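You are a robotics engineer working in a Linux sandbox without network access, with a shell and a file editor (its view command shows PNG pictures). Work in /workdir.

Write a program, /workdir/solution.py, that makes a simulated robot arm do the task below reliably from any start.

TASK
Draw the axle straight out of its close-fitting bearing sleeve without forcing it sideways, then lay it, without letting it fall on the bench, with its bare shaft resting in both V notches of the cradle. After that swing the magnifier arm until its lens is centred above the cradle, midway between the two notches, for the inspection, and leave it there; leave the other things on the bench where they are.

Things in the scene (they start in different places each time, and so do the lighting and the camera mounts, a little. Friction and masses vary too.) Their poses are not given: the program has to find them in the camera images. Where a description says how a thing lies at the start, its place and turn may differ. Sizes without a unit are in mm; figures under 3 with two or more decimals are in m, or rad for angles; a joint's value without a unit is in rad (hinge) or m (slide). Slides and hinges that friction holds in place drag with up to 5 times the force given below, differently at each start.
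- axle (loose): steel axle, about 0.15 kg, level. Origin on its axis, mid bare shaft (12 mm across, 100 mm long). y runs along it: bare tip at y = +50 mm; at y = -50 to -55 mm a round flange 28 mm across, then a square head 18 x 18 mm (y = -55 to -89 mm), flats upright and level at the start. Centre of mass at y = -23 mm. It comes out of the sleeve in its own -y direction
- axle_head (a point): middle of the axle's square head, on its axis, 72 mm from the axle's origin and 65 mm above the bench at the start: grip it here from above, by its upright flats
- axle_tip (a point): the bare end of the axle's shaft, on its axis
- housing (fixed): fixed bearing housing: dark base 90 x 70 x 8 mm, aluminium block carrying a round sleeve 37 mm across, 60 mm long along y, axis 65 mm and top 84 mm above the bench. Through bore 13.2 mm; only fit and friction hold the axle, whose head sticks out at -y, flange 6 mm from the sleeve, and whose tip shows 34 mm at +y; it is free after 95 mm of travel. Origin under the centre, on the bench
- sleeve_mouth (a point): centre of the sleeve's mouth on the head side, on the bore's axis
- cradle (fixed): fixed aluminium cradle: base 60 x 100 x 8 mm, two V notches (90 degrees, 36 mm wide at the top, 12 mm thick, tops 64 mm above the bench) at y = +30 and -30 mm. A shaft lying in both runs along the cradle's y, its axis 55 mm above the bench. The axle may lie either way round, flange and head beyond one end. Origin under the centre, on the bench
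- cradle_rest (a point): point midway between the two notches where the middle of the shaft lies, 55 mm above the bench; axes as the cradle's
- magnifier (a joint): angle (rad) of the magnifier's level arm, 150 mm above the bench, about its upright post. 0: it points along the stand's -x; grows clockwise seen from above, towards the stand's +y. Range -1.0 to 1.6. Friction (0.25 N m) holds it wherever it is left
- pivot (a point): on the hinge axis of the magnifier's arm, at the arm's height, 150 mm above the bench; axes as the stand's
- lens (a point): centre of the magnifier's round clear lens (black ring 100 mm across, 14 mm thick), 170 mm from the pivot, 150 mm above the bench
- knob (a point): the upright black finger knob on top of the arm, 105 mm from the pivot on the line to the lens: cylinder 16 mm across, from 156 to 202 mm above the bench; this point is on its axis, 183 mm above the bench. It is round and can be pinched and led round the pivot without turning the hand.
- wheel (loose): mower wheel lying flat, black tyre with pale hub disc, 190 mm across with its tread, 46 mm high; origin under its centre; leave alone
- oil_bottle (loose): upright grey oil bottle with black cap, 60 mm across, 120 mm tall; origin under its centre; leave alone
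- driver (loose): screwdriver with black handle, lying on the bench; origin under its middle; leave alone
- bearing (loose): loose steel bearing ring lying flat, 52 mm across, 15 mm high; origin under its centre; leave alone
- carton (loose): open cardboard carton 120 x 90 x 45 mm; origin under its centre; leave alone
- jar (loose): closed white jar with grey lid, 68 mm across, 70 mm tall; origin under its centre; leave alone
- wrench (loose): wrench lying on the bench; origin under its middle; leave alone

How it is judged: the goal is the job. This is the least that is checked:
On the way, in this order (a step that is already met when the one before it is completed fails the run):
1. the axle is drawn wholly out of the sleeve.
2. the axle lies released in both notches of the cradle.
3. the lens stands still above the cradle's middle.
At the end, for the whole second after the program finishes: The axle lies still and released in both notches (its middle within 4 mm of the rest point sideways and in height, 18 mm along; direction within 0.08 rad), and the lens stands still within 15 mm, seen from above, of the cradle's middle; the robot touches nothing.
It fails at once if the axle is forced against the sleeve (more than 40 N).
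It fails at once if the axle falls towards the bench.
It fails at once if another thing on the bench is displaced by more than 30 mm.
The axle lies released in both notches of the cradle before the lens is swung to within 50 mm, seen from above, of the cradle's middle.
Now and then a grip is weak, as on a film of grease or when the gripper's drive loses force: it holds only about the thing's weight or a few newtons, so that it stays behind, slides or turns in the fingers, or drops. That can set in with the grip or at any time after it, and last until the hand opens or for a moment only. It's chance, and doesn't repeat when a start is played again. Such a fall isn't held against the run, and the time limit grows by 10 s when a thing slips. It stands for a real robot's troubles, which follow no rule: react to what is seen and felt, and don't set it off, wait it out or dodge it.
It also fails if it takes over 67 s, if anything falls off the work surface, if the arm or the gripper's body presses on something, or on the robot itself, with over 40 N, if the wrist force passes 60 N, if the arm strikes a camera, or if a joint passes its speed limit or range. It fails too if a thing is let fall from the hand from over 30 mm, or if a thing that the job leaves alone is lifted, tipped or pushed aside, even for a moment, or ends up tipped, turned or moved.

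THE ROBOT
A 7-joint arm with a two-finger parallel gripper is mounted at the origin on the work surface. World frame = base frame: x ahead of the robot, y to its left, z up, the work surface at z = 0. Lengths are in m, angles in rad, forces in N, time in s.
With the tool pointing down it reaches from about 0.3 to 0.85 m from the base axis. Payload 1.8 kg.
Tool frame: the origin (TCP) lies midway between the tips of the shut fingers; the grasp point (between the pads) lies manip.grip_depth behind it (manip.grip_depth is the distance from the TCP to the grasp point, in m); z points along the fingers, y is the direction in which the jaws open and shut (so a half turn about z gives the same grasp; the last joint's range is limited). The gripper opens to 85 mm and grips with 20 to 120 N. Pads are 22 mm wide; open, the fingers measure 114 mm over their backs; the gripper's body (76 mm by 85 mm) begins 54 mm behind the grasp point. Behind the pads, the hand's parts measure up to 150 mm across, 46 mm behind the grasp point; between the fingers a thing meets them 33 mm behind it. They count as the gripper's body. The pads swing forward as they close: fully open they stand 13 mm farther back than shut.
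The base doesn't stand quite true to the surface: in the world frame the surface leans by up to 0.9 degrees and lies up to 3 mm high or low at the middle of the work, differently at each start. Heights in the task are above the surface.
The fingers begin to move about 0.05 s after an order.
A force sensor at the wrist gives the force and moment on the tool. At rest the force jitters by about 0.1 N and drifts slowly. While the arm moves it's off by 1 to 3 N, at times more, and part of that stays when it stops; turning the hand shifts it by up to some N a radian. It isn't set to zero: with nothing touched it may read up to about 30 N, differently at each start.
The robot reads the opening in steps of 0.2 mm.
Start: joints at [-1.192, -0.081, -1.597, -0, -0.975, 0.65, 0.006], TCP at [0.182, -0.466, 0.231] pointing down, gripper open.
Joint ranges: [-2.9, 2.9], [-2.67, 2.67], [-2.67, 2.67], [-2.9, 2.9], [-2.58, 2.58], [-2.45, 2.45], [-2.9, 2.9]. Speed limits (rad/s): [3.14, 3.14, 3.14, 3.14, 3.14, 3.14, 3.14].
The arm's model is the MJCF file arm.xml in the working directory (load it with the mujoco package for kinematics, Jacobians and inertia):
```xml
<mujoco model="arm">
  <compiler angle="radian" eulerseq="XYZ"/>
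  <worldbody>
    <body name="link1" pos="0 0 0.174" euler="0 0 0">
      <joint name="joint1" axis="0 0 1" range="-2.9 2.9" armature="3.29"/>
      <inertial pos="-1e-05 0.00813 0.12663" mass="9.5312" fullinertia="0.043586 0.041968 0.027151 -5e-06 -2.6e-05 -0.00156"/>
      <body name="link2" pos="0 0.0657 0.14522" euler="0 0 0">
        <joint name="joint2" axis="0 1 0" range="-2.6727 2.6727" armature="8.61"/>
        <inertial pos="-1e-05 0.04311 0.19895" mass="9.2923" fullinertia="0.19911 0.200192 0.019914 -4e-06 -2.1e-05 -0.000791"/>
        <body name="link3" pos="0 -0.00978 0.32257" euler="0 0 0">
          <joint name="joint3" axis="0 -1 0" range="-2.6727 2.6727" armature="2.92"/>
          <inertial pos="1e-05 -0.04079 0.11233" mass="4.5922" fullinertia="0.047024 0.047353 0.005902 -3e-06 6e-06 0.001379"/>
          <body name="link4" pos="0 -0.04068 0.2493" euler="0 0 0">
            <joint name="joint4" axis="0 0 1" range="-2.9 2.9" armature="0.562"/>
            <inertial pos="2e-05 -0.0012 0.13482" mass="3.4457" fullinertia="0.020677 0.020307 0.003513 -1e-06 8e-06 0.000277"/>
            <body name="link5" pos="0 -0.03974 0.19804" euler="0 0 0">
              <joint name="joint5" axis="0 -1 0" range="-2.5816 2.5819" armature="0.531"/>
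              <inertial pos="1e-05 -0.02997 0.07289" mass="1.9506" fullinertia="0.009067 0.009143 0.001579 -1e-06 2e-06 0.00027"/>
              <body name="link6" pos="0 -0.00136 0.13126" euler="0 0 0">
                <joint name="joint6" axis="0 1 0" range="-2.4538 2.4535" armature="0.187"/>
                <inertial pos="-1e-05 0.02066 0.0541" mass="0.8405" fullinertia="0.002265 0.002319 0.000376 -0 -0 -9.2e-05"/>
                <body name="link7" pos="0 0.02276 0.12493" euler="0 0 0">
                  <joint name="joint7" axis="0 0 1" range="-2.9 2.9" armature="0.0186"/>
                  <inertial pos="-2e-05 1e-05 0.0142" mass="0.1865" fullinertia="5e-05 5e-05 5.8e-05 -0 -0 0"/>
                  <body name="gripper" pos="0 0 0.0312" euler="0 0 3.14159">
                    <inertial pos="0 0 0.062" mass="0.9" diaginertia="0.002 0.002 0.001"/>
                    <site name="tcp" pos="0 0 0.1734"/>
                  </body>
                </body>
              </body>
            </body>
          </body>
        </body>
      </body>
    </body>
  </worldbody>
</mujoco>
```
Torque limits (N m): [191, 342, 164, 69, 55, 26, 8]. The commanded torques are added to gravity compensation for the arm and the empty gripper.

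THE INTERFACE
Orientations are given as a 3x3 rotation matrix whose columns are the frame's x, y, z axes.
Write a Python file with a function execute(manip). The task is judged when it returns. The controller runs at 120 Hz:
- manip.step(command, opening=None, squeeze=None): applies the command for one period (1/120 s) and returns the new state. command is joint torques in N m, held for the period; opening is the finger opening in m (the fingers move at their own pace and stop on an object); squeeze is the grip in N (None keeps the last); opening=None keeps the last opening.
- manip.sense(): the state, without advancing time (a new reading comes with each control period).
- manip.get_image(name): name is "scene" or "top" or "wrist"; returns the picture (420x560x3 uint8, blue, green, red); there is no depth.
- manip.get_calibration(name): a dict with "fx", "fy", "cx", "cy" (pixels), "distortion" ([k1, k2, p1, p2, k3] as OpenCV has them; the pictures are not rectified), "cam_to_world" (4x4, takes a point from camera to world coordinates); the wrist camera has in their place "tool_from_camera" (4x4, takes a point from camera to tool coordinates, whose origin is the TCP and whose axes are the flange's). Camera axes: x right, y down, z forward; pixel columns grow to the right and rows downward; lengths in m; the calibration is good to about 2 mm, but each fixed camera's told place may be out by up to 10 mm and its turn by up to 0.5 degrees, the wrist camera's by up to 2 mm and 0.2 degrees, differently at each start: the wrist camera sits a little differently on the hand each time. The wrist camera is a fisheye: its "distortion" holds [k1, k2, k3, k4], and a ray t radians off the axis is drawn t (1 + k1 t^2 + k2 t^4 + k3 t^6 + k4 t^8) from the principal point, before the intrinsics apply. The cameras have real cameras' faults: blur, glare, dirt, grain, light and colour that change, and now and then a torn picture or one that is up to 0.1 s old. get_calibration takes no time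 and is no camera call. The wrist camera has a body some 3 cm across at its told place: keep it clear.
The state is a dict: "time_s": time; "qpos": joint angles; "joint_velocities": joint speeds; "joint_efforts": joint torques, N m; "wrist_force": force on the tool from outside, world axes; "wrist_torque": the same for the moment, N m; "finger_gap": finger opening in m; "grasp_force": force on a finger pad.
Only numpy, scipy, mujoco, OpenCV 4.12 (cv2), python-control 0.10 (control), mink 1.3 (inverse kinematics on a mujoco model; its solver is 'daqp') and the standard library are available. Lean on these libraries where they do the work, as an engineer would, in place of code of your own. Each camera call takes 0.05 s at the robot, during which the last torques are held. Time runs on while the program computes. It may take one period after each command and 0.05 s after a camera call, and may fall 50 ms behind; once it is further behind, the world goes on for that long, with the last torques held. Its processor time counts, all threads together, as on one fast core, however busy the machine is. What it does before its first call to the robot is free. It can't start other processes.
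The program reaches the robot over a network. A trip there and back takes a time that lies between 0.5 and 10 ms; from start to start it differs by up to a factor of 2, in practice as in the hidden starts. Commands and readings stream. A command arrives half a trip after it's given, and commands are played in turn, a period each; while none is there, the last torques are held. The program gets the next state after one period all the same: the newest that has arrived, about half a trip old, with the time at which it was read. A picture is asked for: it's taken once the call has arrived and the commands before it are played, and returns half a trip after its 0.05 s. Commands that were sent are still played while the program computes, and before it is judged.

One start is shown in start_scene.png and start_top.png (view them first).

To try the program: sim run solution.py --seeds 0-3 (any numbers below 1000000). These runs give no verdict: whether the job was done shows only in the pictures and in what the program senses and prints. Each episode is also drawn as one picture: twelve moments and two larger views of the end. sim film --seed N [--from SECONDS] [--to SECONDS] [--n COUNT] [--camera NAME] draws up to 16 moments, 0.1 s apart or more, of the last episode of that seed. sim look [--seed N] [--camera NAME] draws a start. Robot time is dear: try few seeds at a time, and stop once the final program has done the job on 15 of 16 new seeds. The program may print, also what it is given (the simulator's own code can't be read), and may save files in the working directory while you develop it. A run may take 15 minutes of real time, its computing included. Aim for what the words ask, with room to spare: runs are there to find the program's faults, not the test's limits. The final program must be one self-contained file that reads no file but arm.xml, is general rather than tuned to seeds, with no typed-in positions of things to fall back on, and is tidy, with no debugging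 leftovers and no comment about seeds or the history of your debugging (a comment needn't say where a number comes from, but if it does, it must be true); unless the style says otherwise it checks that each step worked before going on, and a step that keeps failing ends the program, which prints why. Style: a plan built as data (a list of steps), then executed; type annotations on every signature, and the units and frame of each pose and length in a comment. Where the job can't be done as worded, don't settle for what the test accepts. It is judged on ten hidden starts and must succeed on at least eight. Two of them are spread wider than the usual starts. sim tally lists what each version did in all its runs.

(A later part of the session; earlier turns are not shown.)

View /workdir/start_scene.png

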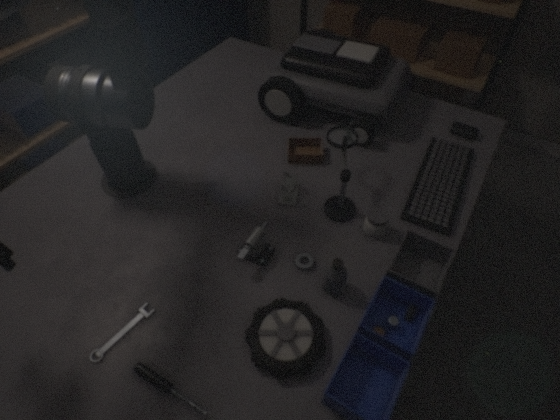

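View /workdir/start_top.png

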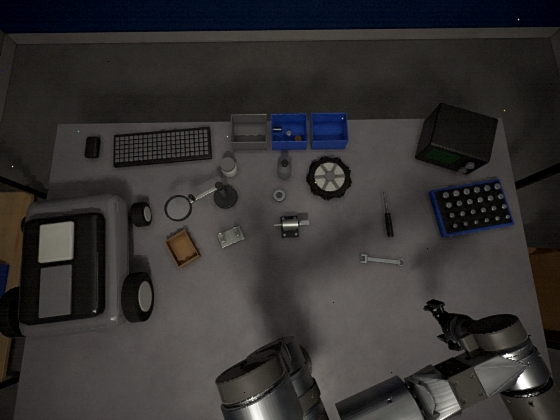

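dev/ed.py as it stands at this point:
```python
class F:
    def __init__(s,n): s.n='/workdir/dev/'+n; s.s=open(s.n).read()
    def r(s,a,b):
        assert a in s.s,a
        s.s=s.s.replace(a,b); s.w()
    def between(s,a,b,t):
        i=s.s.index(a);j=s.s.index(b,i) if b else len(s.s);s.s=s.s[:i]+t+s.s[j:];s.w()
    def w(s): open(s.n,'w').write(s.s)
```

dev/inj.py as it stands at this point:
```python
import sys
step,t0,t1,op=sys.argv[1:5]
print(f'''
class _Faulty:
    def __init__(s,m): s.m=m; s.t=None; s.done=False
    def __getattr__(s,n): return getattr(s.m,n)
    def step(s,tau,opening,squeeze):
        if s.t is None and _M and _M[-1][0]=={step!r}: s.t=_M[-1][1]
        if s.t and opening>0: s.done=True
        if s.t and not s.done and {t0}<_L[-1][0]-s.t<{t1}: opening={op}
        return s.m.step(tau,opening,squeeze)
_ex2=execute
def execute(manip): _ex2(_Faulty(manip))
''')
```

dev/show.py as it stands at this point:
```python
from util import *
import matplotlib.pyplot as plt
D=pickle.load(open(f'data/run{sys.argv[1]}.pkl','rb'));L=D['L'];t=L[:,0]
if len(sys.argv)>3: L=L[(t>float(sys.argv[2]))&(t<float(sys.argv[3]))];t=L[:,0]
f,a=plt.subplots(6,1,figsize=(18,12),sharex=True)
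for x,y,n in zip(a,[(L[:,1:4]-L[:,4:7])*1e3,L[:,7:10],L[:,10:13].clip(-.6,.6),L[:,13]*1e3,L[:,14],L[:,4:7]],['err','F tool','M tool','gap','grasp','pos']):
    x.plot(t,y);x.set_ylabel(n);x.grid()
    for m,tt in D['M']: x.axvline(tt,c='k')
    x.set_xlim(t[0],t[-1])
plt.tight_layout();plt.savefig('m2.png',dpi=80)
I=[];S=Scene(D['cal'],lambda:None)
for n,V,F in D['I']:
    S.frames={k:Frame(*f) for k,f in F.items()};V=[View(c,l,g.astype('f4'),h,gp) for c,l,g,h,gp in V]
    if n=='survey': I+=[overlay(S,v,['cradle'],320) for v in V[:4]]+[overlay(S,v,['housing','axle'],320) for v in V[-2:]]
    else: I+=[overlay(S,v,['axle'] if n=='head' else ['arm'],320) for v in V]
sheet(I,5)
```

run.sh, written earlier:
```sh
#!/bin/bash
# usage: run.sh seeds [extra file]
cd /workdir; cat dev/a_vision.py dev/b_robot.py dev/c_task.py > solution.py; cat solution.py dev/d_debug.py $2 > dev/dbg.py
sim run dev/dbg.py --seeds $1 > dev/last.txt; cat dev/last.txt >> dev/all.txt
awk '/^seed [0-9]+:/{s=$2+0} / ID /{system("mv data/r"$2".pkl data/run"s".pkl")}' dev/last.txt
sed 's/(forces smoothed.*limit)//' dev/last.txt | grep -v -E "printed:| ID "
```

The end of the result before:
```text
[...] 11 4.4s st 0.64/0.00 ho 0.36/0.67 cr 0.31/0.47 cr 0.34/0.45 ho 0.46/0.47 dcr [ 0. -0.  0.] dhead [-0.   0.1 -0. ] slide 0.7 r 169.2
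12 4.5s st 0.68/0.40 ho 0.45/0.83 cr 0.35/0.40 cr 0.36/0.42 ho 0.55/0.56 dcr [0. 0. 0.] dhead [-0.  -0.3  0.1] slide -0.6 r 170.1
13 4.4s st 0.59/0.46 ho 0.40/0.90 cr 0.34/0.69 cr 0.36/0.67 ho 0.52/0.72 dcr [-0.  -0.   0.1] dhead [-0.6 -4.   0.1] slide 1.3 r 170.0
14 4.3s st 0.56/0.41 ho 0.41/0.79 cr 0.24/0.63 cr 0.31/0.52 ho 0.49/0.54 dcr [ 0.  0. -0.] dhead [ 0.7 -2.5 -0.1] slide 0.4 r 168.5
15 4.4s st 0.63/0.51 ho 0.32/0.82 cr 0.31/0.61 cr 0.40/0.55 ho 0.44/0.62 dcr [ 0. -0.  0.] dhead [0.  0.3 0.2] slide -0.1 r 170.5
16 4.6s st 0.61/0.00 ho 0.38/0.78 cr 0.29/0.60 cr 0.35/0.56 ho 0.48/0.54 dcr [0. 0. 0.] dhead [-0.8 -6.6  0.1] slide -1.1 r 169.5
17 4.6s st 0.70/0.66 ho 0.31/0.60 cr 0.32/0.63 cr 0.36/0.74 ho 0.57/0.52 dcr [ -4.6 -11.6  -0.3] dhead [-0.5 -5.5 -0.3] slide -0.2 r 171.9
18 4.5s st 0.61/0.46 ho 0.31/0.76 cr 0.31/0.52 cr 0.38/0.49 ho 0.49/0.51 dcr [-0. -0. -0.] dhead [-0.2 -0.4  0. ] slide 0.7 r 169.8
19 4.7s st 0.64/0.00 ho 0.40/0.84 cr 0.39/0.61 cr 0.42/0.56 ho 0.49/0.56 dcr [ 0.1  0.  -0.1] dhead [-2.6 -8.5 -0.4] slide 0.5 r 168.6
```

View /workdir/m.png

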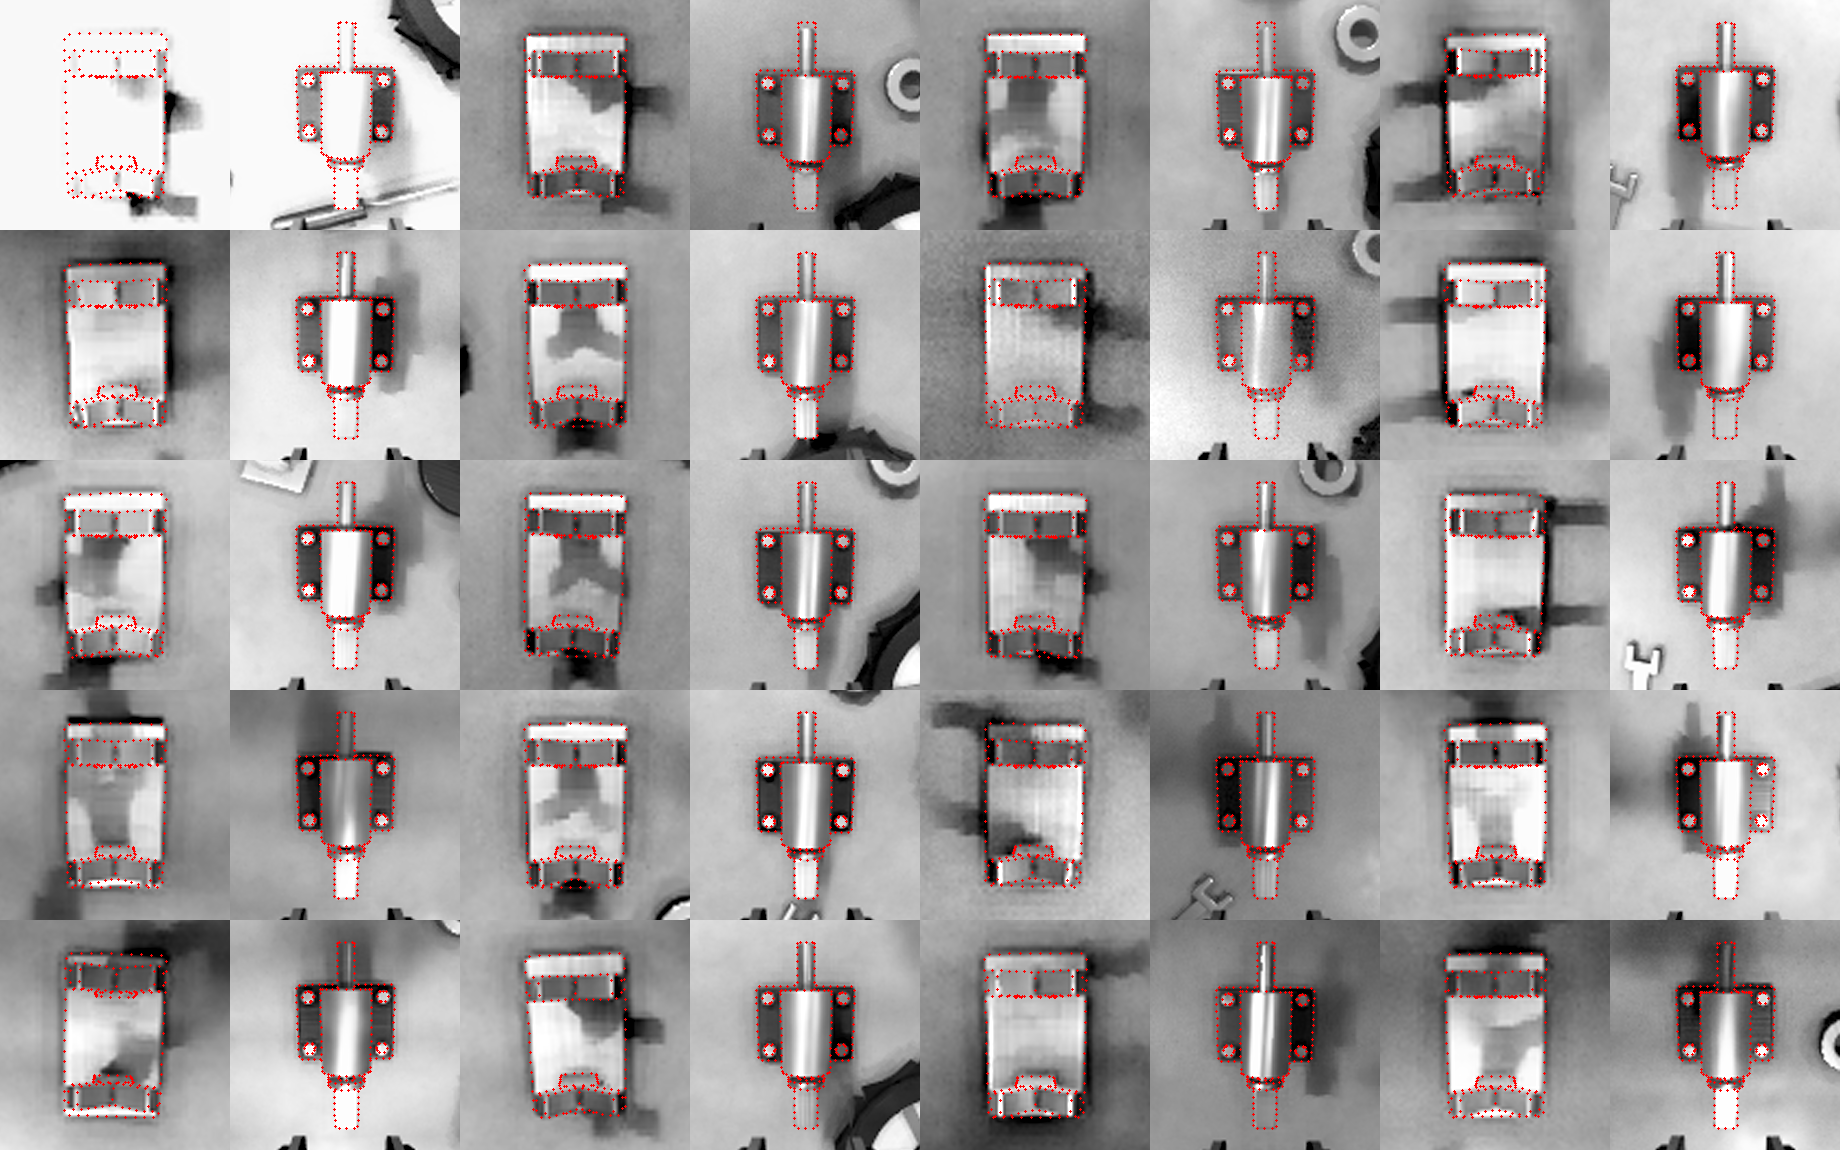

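```bash
cd /workdir/dev; python - <<'E'
from ed import F
t=F('c_task.py')
t.r('''        scene.choose(self.survey[-2:], "head", ["axle"], self.sleeve_places()[:5], 2)\n''','')
t.r("span, 0.004, 2, 3)","span, 0.004, 2, 4)");t.r("keep=6)","keep=8)")
E
cd ..; BLOW=1 OMP_NUM_THREADS=1 python dev/replay.py $(seq 0 19) | cut -c1-140
python dev/inj.py "draw axle" 1.0 2.2 0.01793 > dev/i.py; dev/run.sh 17 dev/i.py;  grep -q Traceback dev/last.txt || { python dev/inj.py "draw axle" 1.9 2.3 0.025 > dev/i.py; dev/run.sh 19 dev/i.py; python dev/inj.py "grip knob" 0.9 1.7 0.085 > dev/i.py; dev/run.sh 20 dev/i.py; }
```

```text
0 4.5s st 0.54/0.46 ho 0.27/0.77 cr 0.22/0.62 cr 0.17/0.59 ho 0.50/0.00 dcr [-0.5  0.7  0.7] dhead [-1.3 -4.1 -0.5] slide 0.0 r 169.6
1 4.2s st 0.62/0.62 ho 0.34/0.71 cr 0.29/0.60 cr 0.32/0.53 ho 0.53/0.67 dcr [ 0.5 -0.3  0.5] dhead [ 1.4 -4.2  0.1] slide 0.0 r 169.8
2 4.6s st 0.60/0.00 ho 0.37/0.81 cr 0.23/0.62 cr 0.27/0.51 ho 0.49/0.78 dcr [ 0.4  0.2 -0.1] dhead [-0.7 -3.3 -1.1] slide -0.0 r 168.5
3 4.3s st 0.68/0.44 ho 0.35/0.80 cr 0.27/0.57 cr 0.30/0.54 ho 0.56/0.59 dcr [ 0.1 -0.1 -0.2] dhead [ 0.3 -5.  -0.5] slide 0.0 r 168.8
4 4.5s st 0.68/0.53 ho 0.31/0.84 cr 0.23/0.64 cr 0.19/0.71 ho 0.48/0.57 dcr [ 0.4  0.1 -0.1] dhead [ 0.3  0.1 -0.2] slide -0.0 r 170.3
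5 4.3s st 0.57/0.25 ho 0.31/0.72 cr 0.31/0.68 cr 0.29/0.53 ho 0.60/0.61 dcr [0.5 0.4 0.4] dhead [-0.1 -0.2 -0.2] slide -0.0 r 170.4
6 4.4s st 0.61/0.00 ho 0.37/0.76 cr 0.19/0.72 cr 0.18/0.65 ho 0.45/0.69 dcr [-0.2  0.  -0. ] dhead [-0.6 -6.1 -0. ] slide 0.0 r 172.3
7 4.2s st 0.64/0.00 ho 0.34/0.78 cr 0.28/0.60 cr 0.26/0.58 ho 0.50/0.73 dcr [-0.  -0.4  0.2] dhead [-0.8 -5.3 -0. ] slide -0.0 r 169.6
8 4.5s st 0.63/0.00 ho 0.43/0.80 cr 0.26/0.63 cr 0.26/0.56 ho 0.55/0.52 dcr [0.  0.2 0.2] dhead [ 1.1 -4.1  0.1] slide 0.0 r 170.9
9 4.6s st 0.48/0.47 ho 0.42/0.76 cr 0.29/0.62 cr 0.30/0.43 ho 0.52/0.50 dcr [ 1.5  0.1 -0.2] dhead [ 0.2 -1.6  0.3] slide 0.0 r 169.4
10 4.6s st 0.60/0.40 ho 0.36/0.78 cr 0.28/0.68 cr 0.30/0.66 ho 0.53/0.67 dcr [ 0.5 -0.2  0.5] dhead [-0.4 -2.1  0.5] slide 0.0 r 168.6
11 4.7s st 0.64/0.00 ho 0.36/0.67 cr 0.20/0.68 cr 0.23/0.40 ho 0.48/0.50 dcr [-0.2 -0.3  0.2] dhead [-0.2 -0.6  0.1] slide -0.0 r 169.4
12 4.6s st 0.68/0.40 ho 0.45/0.83 cr 0.29/0.45 cr 0.27/0.54 ho 0.53/0.55 dcr [-0.1  0.2 -0. ] dhead [-0.1  0.5 -0. ] slide 0.0 r 170.1
13 4.6s st 0.59/0.46 ho 0.40/0.90 cr 0.28/0.68 cr 0.27/0.60 ho 0.53/0.61 dcr [ 1.7 -0.  -0.2] dhead [-0.9 -5.7 -0.5] slide 0.0 r 168.6
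14 4.6s st 0.56/0.41 ho 0.41/0.79 cr 0.26/0.65 cr 0.29/0.46 ho 0.47/0.67 dcr [ 1.1 -0.4  0.1] dhead [ 0.9 -2.9  0. ] slide 0.0 r 167.6
15 4.6s st 0.63/0.51 ho 0.32/0.82 cr 0.29/0.54 cr 0.26/0.96 ho 0.39/0.79 dcr [-0.3  0.1  0.2] dhead [0.7 0.1 0.3] slide 0.0 r 170.8
16 4.7s st 0.61/0.00 ho 0.38/0.78 cr 0.24/0.55 cr 0.27/0.42 ho 0.49/0.46 dcr [-0.   0.7 -0.2] dhead [-0.3 -5.4 -0.4] slide 0.0 r 169.8
17 4.7s st 0.70/0.66 ho 0.31/0.60 cr 0.21/0.77 cr 0.25/0.75 ho 0.61/0.72 dcr [ -4.4 -11.6  -0.3] dhead [-0.6 -5.3 -0.3] slide 0.0 r 171.8
18 4.7s st 0.61/0.46 ho 0.31/0.76 cr 0.21/0.63 cr 0.22/0.61 ho 0.44/0.49 dcr [ 0.5  0.1 -0.2] dhead [ 0.1 -1.5 -0.3] slide 0.0 r 169.4
19 4.7s st 0.64/0.00 ho 0.40/0.84 cr 0.29/0.58 cr 0.24/0.57 ho 0.45/0.63 dcr [-0.1  0.5 -0.1] dhead [-2.7 -8.9 -0.4] slide -0.0 r 169.0
seed 17: ran (47.82 s, 0.21 s of it while the program computed)
  peaks : {'wrist_N': 15.2, 'joint_speed': 0.69}
    13.0 measure housing |F|max [2.9 1.9 2.3] gap 44.0 grasp 0..0
       bench [-0.0006  0.0088 -0.0027] wrist [0.0001 0.0011 0.0005] r 171.5
    15.4 grip axle |F|max [0.9 1.  3.2] gap 16.9 grasp 0..51
       17.7 head in hand ev 0.53 [  0.2  -0.2 -11.6] [0.998 0.001 0.059]
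       19.8 head in hand ev 0.61 [  0.8  -0.2 -12. ] [0.999 0.    0.033]
    19.8 draw axle |F|max [ 2.2  1.5 10.3] gap 16.9 grasp 50..50
       23.1 head in hand ev 0.57 [ 1.2 -0.4 -2.2] [0.195 0.001 0.981]
    28.0 lay axle |F|max [ 6.1  2.8 16.8] gap 16.5 grasp 2..49
       hand vs rest [  1.6   0.  -12.8] [-0.9  1.1 16.8]
    28.0 s: 'lay axle' failed: the axle met something 13 mm too high
       30.7 head in hand ev 0.54 [16.5 -0.5 -6.9] [ 0.962 -0.003  0.272]
    34.5 lay axle |F|max [ 2.5  2.7 18. ] gap 16.5 grasp 47..48
       hand vs rest [ 0.7 -0.1 -2.9] [-0.1  0.3  5. ]
       36.6 head in cradle ev 0.42 [ 0.4 66.1 54.6] [-0.003 -1.     0.008]
    36.6 release axle |F|max [1.4 1.5 4.9] gap 44.0 grasp 0..0
    41.3 grip knob |F|max [2.2 2.7 5.9] gap 14.7 grasp 0..51
    43.9 swing lens |F|max [ 3.   6.7 10.3] gap 14.7 grasp 50..50
       46.5 arm in stand ev 0.78 [0. 0. 0.] [-0.823  0.568  0.   ]
    46.5 release knob |F|max [3.3 3.6 2.2] gap 44.0 grasp 0..0
       lens miss 1.5
    Done: the axle lies in the cradle and the lens stands over it.
seed 17 drawn, picture: /workdir/pics/film_52_17.png
1 run
seed 19: ran (58.08 s)
  peaks : {'wrist_N': 10.2, 'joint_speed': 0.7}
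    13.1 measure housing |F|max [2.  2.1 2.6] gap 44.0 grasp 0..0
       bench [-0.0048  0.0064 -0.0082] wrist [0.0005 0.0001 0.0001] r 168.7
    15.5 grip axle |F|max [1.  1.1 2.6] gap 16.9 grasp 0..51
       17.8 head in hand ev 0.46 [  0.3  -0.4 -11.6] [ 0.999 -0.001  0.035]
       19.9 head in hand ev 0.46 [  0.5  -0.4 -11.7] [ 1.    -0.002  0.03 ]
    19.9 draw axle |F|max [2.  2.1 6.5] gap 16.9 grasp 51..51
       23.2 head in hand ev 0.04 [ -0.    0.1 -12. ] [0.707 0.001 0.707]
    23.2 lay axle |F|max [3.7 2.8 4.1] gap 0.0 grasp 0..0
       hand vs rest [   6.7    1.6 -167.2] [0.3 0.  0. ]
    23.2 s: 'lay axle' failed: the axle slipped out of the fingers
       25.0 head in cradle ev 0.02 [  2.  -59.7  53.9] [-0.06   0.998 -0.003]
       28.9 head in bench ev 0.39 [363.7 330.8  16.8] [ 0.989 -0.13  -0.065]
       32.7 head in bench ev 0.40 [364.8 332.5  16.1] [ 0.984 -0.164 -0.069]
       34.9 head in bench ev 0.40 [364.1 333.2  14.6] [ 0.99  -0.117 -0.077]
    34.9 find axle |F|max [2.9 3.5 3.5] gap 44.0 grasp 0..0
    37.3 grip axle |F|max [1.4 1.1 2.1] gap 17.1 grasp 0..50
       41.5 head in hand ev 0.56 [ -0.5  -0.3 -11.4] [0.996 0.006 0.091]
    44.3 lay axle |F|max [2.7 3.1 7. ] gap 16.9 grasp 47..47
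       hand vs rest [ 0.7  0.1 -2.7] [-0.5  0.6  7.1]
       46.4 head in cradle ev 0.42 [ -0.6 -66.5  54.2] [ 0.     1.    -0.008]
    46.4 release axle |F|max [0.7 1.5 7. ] gap 44.0 grasp 0..0
    51.5 grip knob |F|max [2.  2.  3.5] gap 14.7 grasp 0..51
    54.2 swing lens |F|max [ 2.4  9.5 10.4] gap 14.7 grasp 50..51
       56.8 arm in stand ev 0.74 [0. 0. 0.] [-0.867  0.499  0.   ]
    56.8 release knob |F|max [2.3 7.  3.1] gap 44.0 grasp 0..0
       lens miss 2.1
    Done: the axle lies in the cradle and the lens stands over it.
seed 19 drawn, picture: /workdir/pics/film_53_19.png
1 run
seed 20: ran (41.23 s)
  peaks : {'wrist_N': 16.34, 'joint_speed': 0.69}
    14.0 measure housing |F|max [3.5 1.5 2.5] gap 44.0 grasp 0..0
       bench [-0.0036 -0.0106 -0.0091] wrist [-0.      0.0005  0.0001] r 171.4
    16.4 grip axle |F|max [1.3 1.5 3.1] gap 16.9 grasp 0..51
       18.6 head in hand ev 0.63 [ -0.3  -0.1 -11.8] [ 1.    -0.001  0.02 ]
       20.7 head in hand ev 0.63 [ -0.4  -0.2 -11.8] [ 1.    -0.     0.023]
    20.7 draw axle |F|max [ 3.2  2.5 10.5] gap 16.9 grasp 50..50
       24.1 head in hand ev 0.58 [ -0.2  -0.1 -12. ] [ 1.    -0.001  0.028]
    26.8 lay axle |F|max [2.9 3.3 3.9] gap 16.9 grasp 50..51
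       hand vs rest [ 0.4  0.3 -1.8] [-0.3 -0.1  3.7]
       28.9 head in cradle ev 0.31 [  1.4 -67.5  54.7] [-0.019  1.    -0.002]
    28.9 release axle |F|max [0.9 1.8 5. ] gap 44.0 grasp 0..0
    34.3 grip knob |F|max [2.5 1.9 5.3] gap 14.7 grasp 0..51
    37.5 swing lens |F|max [10.8 11.8 11. ] gap 14.7 grasp 3..50
       39.9 arm in stand ev 0.78 [0. 0. 0.] [-0.982  0.186  0.   ]
    39.9 release knob |F|max [10.9  6.   4.8] gap 44.0 grasp 0..0
       lens miss 0.9
    Done: the axle lies in the cradle and the lens stands over it.
seed 20 drawn, picture: /workdir/pics/film_54_20.png
1 run
```

```bash
cd /workdir/dev; python - <<'E'
from ed import F
b=F('b_robot.py')
b.r("0.85 * DRY_FRICTION * np.tanh((speed + 3 * error) / 0.01)","0.95 * DRY_FRICTION * np.tanh(speed / 0.005 + error / 0.0035)")
t=F('c_task.py')
t.r("        self.pull_to(0.035, self.weak_grip)\n",'''        def failing() -> bool:
            return self.lost_grip() or (self.weak_grip() and self.engagement() > 0.025)

        self.robot.move(pose(BORE_PLAY * UP) @ self.robot.target, soft=(0, 1, 1))
        self.pull_to(0.035, failing)
''')
t.r("self.pull_to(-0.015, self.lost_grip)","self.pull_to(-0.015, failing)")
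F('a_vision.py').r("SLEEVE_HALF =","BORE_PLAY = 0.0006      # m, how far the axle lies below the middle of the bore\nSLEEVE_HALF =")
E
cd ..; dev/run.sh 21-24 | grep -v "in hand"; python dev/inj.py "grip axle" 2.9 3.3 0.021 > dev/i.py; dev/run.sh 25 dev/i.py; python dev/inj.py "grip knob" 0.9 9 0.085 > dev/i.py; dev/run.sh 26 dev/i.py | tail -22;  python dev/show.py 21 13 40
```

View /workdir/m2.png

```text
seed 21: ran (40.48 s, 0.05 s of it while the program computed)
  peaks : {'wrist_N': 10.9, 'joint_speed': 0.69}
       2.6 housing in bench ev 0.19 [ 597.9 -214.9    0. ] [0.269 0.963 0.   ]
       6.2 cradle in bench ev 0.23 [482.8 233.5   0. ] [-0.256  0.967  0.   ]
    12.8 measure housing |F|max [3.1 2.8 2.4] gap 44.0 grasp 0..0
       bench [0.0072 0.0032 0.0053] wrist [-0.0007  0.0003  0.0001] r 169.6
    15.2 grip axle |F|max [1.6 1.1 1.4] gap 16.9 grasp 0..51
    19.8 draw axle |F|max [2.5 2.4 7.5] gap 16.9 grasp 51..51
    26.7 lay axle |F|max [3.6 2.8 3.8] gap 16.9 grasp 51..51
       hand vs rest [ 0.4 -1.4  2.6] [-1.8 -0.   3.8]
       28.8 head in cradle ev 0.35 [ -0.6 -66.5  53.8] [-0.01   1.    -0.008]
    28.8 release axle |F|max [1.4 2.  4.8] gap 44.0 grasp 0..0
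    33.9 grip knob |F|max [1.6 3.3 8.8] gap 14.3 grasp 0..54
    36.7 swing lens |F|max [ 5.2  5.9 10.7] gap 14.3 grasp 53..53
       39.2 arm in stand ev 0.69 [0. 0. 0.] [-0.901  0.434  0.   ]
    39.2 release knob |F|max [5.5 3.4 4.1] gap 44.0 grasp 0..0
       lens miss 3.1
    Done: the axle lies in the cradle and the lens stands over it.
seed 22: ran (39.41 s)
  peaks : {'wrist_N': 10.91, 'joint_speed': 0.69}
    12.3 measure housing |F|max [2.6 3.2 2.4] gap 44.0 grasp 0..0
       bench [-0.002  -0.0033  0.0001] wrist [-0.      0.0003  0.0001] r 169.8
    14.8 grip axle |F|max [1.4 1.  1.3] gap 16.9 grasp 0..51
    19.4 draw axle |F|max [2.2 1.  6.9] gap 16.9 grasp 51..51
    25.5 lay axle |F|max [2.4 1.8 5.9] gap 16.9 grasp 51..51
       hand vs rest [ 0.7  0.4 -1.2] [-0.1  0.4  3.1]
       27.5 head in cradle ev 0.34 [ -1.7 -66.7  54.7] [ 0.015  1.    -0.004]
    27.5 release axle |F|max [1.4 1.3 4.2] gap 44.0 grasp 0..0
    32.8 grip knob |F|max [1.6 1.7 3.6] gap 14.7 grasp 0..51
    35.6 swing lens |F|max [ 5.7  9.5 11. ] gap 14.7 grasp 50..50
       38.1 arm in stand ev 0.75 [0. 0. 0.] [-0.913  0.409  0.   ]
    38.1 release knob |F|max [2.  7.7 2.8] gap 44.0 grasp 0..0
       lens miss 1.5
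    Done: the axle lies in the cradle and the lens stands over it.
seed 23: stopped at 67.00 s: out of time (67.0 s, 0.1 s of it while the program computed)
  peaks : {'wrist_N': 4.02, 'joint_speed': 0.71}
    12.2 measure housing |F|max [2.7 2.2 1.3] gap 44.0 grasp 0..0
       bench [ 0.0019 -0.0105 -0.0056] wrist [0.0002 0.0001 0.0001] r 169.2
    14.6 grip axle |F|max [1.  1.7 1.5] gap 17.7 grasp 0..12
       hand vs grip [-0.4 -0.4 -0.4]
    14.6 s: 'grip axle' failed: the grip is weak
       16.7 head in housing ev 0.22 [ -0. -57.  65.] [-0.001  1.    -0.   ]
       20.0 head in bench ev 0.15 [ 599.7 -340.8   15.9] [-0.995 -0.057 -0.077]
       23.5 head in bench ev 0.19 [ 599.2 -348.1   15.6] [-0.997  0.01  -0.079]
       25.6 head in bench ev 0.24 [ 557.6 -341.6   13.4] [ 0.994 -0.031 -0.108]
    25.6 find axle |F|max [3.6 3.4 3.2] gap 44.0 grasp 0..0
    30.3 grip axle |F|max [1.5 2.5 2.9] gap 23.1 grasp 0..47
    39.6 lay axle |F|max [3.4 3.9 4. ] gap 23.1 grasp 47..47
       hand vs rest [0.5 0.2 0.6] [-0.2  0.2  3.5]
       41.6 head in cradle ev 0.19 [-1.1 73.8 55.4] [-0.007 -1.     0.002]
       45.4 head in bench ev 0.32 [395.9 165.9  16.9] [ 0.005 -0.998 -0.063]
       48.5 head in bench ev 0.35 [395.5 165.1  16.1] [ 0.009 -0.996 -0.084]
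       50.2 head in bench ev 0.35 [395.3 164.8  17. ] [ 0.019 -0.997 -0.075]
    50.2 release axle |F|max [3.8 3.2 5.2] gap 44.0 grasp 0..0
    50.2 s: 'release axle' failed: the axle does not lie in both notches
    50.2 grip axle |F|max [0.1 0.8 0.1] gap 44.0 grasp 0..0
       hand vs grip [   1.    -1.1 -132.8]
    50.2 s: 'grip axle' failed: there is no room for the fingers at the axle's head
       51.6 head in cradle ev 0.15 [ 1.2 78.6 56. ] [-0.029 -1.     0.003]
       55.3 head in bench ev 0.30 [395.6 165.9  18. ] [ 0.007 -0.998 -0.058]
       58.3 head in bench ev 0.37 [395.1 164.6  16.5] [ 0.02  -0.997 -0.073]
       59.8 head in bench ev 0.31 [406.4  19.8  14.9] [-0.003  0.996 -0.089]
    59.8 find axle |F|max [3.6 3.  2.7] gap 44.0 grasp 0..0
    65.0 grip axle |F|max [1.7 2.1 2.7] gap 0.0 grasp 0..0
       hand vs grip [ 0.   0.  -0.2]
    65.0 s: 'grip axle' failed: the fingers closed to 0 mm, not on the head
    67.0 find axle |F|max [1.5 2.  2.1] gap 44.0 grasp 0..0
seed 24: ran (39.5 s, 0.05 s of it while the program computed)
  peaks : {'wrist_N': 10.71, 'joint_speed': 0.69}
    12.3 measure housing |F|max [3.4 2.6 2.5] gap 44.0 grasp 0..0
       bench [-0.0043  0.0128 -0.007 ] wrist [0.0011 0.0012 0.0006] r 170.0
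    14.7 grip axle |F|max [1.3 1.1 1.2] gap 16.9 grasp 0..51
    19.2 draw axle |F|max [2.4 2.7 7.1] gap 16.9 grasp 51..51
    25.7 lay axle |F|max [2.7 2.1 3.5] gap 16.9 grasp 51..51
       hand vs rest [ 0.2  0.3 -0.4] [-0.  -0.4  3.8]
       27.8 head in cradle ev 0.38 [  0.  -67.1  53.9] [0.002 1.    0.005]
    27.8 release axle |F|max [2.5 2.  7.1] gap 44.0 grasp 0..0
    32.9 grip knob |F|max [2.1 2.1 5.6] gap 14.7 grasp 0..51
    35.7 swing lens |F|max [ 3.6  8.1 10.7] gap 14.7 grasp 50..50
       38.2 arm in stand ev 0.82 [0. 0. 0.] [-0.902  0.432  0.   ]
    38.2 release knob |F|max [4.  5.9 2.2] gap 44.0 grasp 0..0
       lens miss 1.7
    Done: the axle lies in the cradle and the lens stands over it.
seed 21 drawn, picture: /workdir/pics/film_58_21.png
seed 22 drawn, picture: /workdir/pics/film_58_22.png
seed 23 drawn, picture: /workdir/pics/film_58_23.png
seed 24 drawn, picture: /workdir/pics/film_58_24.png
4 run
seed 25: ran (44.66 s, 0.05 s of it while the program computed)
  peaks : {'wrist_N': 14.74, 'joint_speed': 0.7}
    12.5 measure housing |F|max [2.5 2.5 2.4] gap 44.0 grasp 0..0
       bench [ 0.0052 -0.0048  0.0081] wrist [ 0.0007 -0.      0.0004] r 169.9
    14.9 grip axle |F|max [1.  0.8 1.5] gap 16.9 grasp 0..51
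       17.4 head in hand ev 0.54 [ -0.6  -0.3 -11.7] [ 0.999 -0.001  0.036]
    17.9 draw axle |F|max [1.5 1.3 7.3] gap 20.1 grasp 0..0
    17.9 s: 'draw axle' failed: the grip gave way
       19.9 head in housing ev 0.32 [  -0.1 -125.1   65. ] [ 0.  1. -0.]
    19.9 find axle |F|max [2.  1.5 2.8] gap 44.0 grasp 0..0
    22.1 grip axle |F|max [0.9 1.2 1.5] gap 16.5 grasp 0..49
       22.8 head in hand ev 0.39 [  0.8  -0.2 -11.6] [ 1.    -0.001  0.028]
       24.8 head in hand ev 0.54 [ -0.2  -0.2 -11.1] [ 0.999 -0.002  0.054]
    24.8 draw axle |F|max [4.  1.7 2.5] gap 16.5 grasp 49..49
       28.4 head in hand ev 0.50 [  1.2  -0.2 -11.6] [ 1.    -0.002  0.027]
    31.0 lay axle |F|max [ 2.8  2.2 13.5] gap 16.5 grasp 49..51
       hand vs rest [ 0.7  0.5 -4.8] [-1.  -0.7 14.5]
       33.1 head in cradle ev 0.30 [  0.6 -69.2  54.8] [-0.003  1.    -0.004]
    33.1 release axle |F|max [ 1.4  1.7 17.4] gap 44.0 grasp 0..0
    38.1 grip knob |F|max [1.8 2.2 4.9] gap 14.7 grasp 0..51
    40.8 swing lens |F|max [ 4.8  9.2 11.2] gap 14.7 grasp 50..50
       43.4 arm in stand ev 0.78 [0. 0. 0.] [-0.864  0.503  0.   ]
    43.4 release knob |F|max [1.9 6.9 3.3] gap 44.0 grasp 0..0
       lens miss 2.6
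    Done: the axle lies in the cradle and the lens stands over it.
seed 25 drawn, picture: /workdir/pics/film_59_25.png
1 run
       16.2 head in hand ev 0.43 [ -0.3  -0.  -11.7] [ 0.999 -0.002  0.033]
       18.3 head in hand ev 0.52 [ -0.   -0.  -11.8] [ 1.    -0.     0.015]
    18.3 draw axle |F|max [2.4 0.8 6.9] gap 16.9 grasp 51..51
       21.5 head in hand ev 0.57 [  0.4  -0.1 -12. ] [1.    0.002 0.024]
    24.2 lay axle |F|max [3.2 2.7 3.9] gap 16.9 grasp 51..51
       hand vs rest [ 0.5 -0.1 -1.3] [-1.  -0.2  4.3]
       26.4 head in cradle ev 0.41 [ 0.  66.9 54.5] [-0.    -1.    -0.004]
    26.4 release axle |F|max [2.6 1.3 4.4] gap 44.0 grasp 0..0
    31.2 grip knob |F|max [2.4 3.4 7.6] gap 14.7 grasp 0..51
    34.0 swing lens |F|max [ 4.9 10.   9.8] gap 85.0 grasp 4..4
       36.6 arm in stand ev 0.74 [0. 0. 0.] [-0.84   0.543  0.   ]
    36.6 release knob |F|max [ 7.1 11.7 12.8] gap 44.0 grasp 0..0
       lens miss 23.9
    36.6 s: 'release knob' failed: the lens is still 0.14 rad from the cradle's middle
    39.1 grip knob |F|max [2.5 1.8 3.9] gap 14.7 grasp 0..51
    40.4 swing lens |F|max [ 4.  10.  11.5] gap 14.7 grasp 51..51
       42.9 arm in stand ev 0.75 [0. 0. 0.] [-0.902  0.432  0.   ]
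    42.9 release knob |F|max [1.9 8.7 5. ] gap 44.0 grasp 0..0
       lens miss 2.2
    Done: the axle lies in the cradle and the lens stands over it.
seed 26 drawn, picture: /workdir/pics/film_60_26.png
1 run
```

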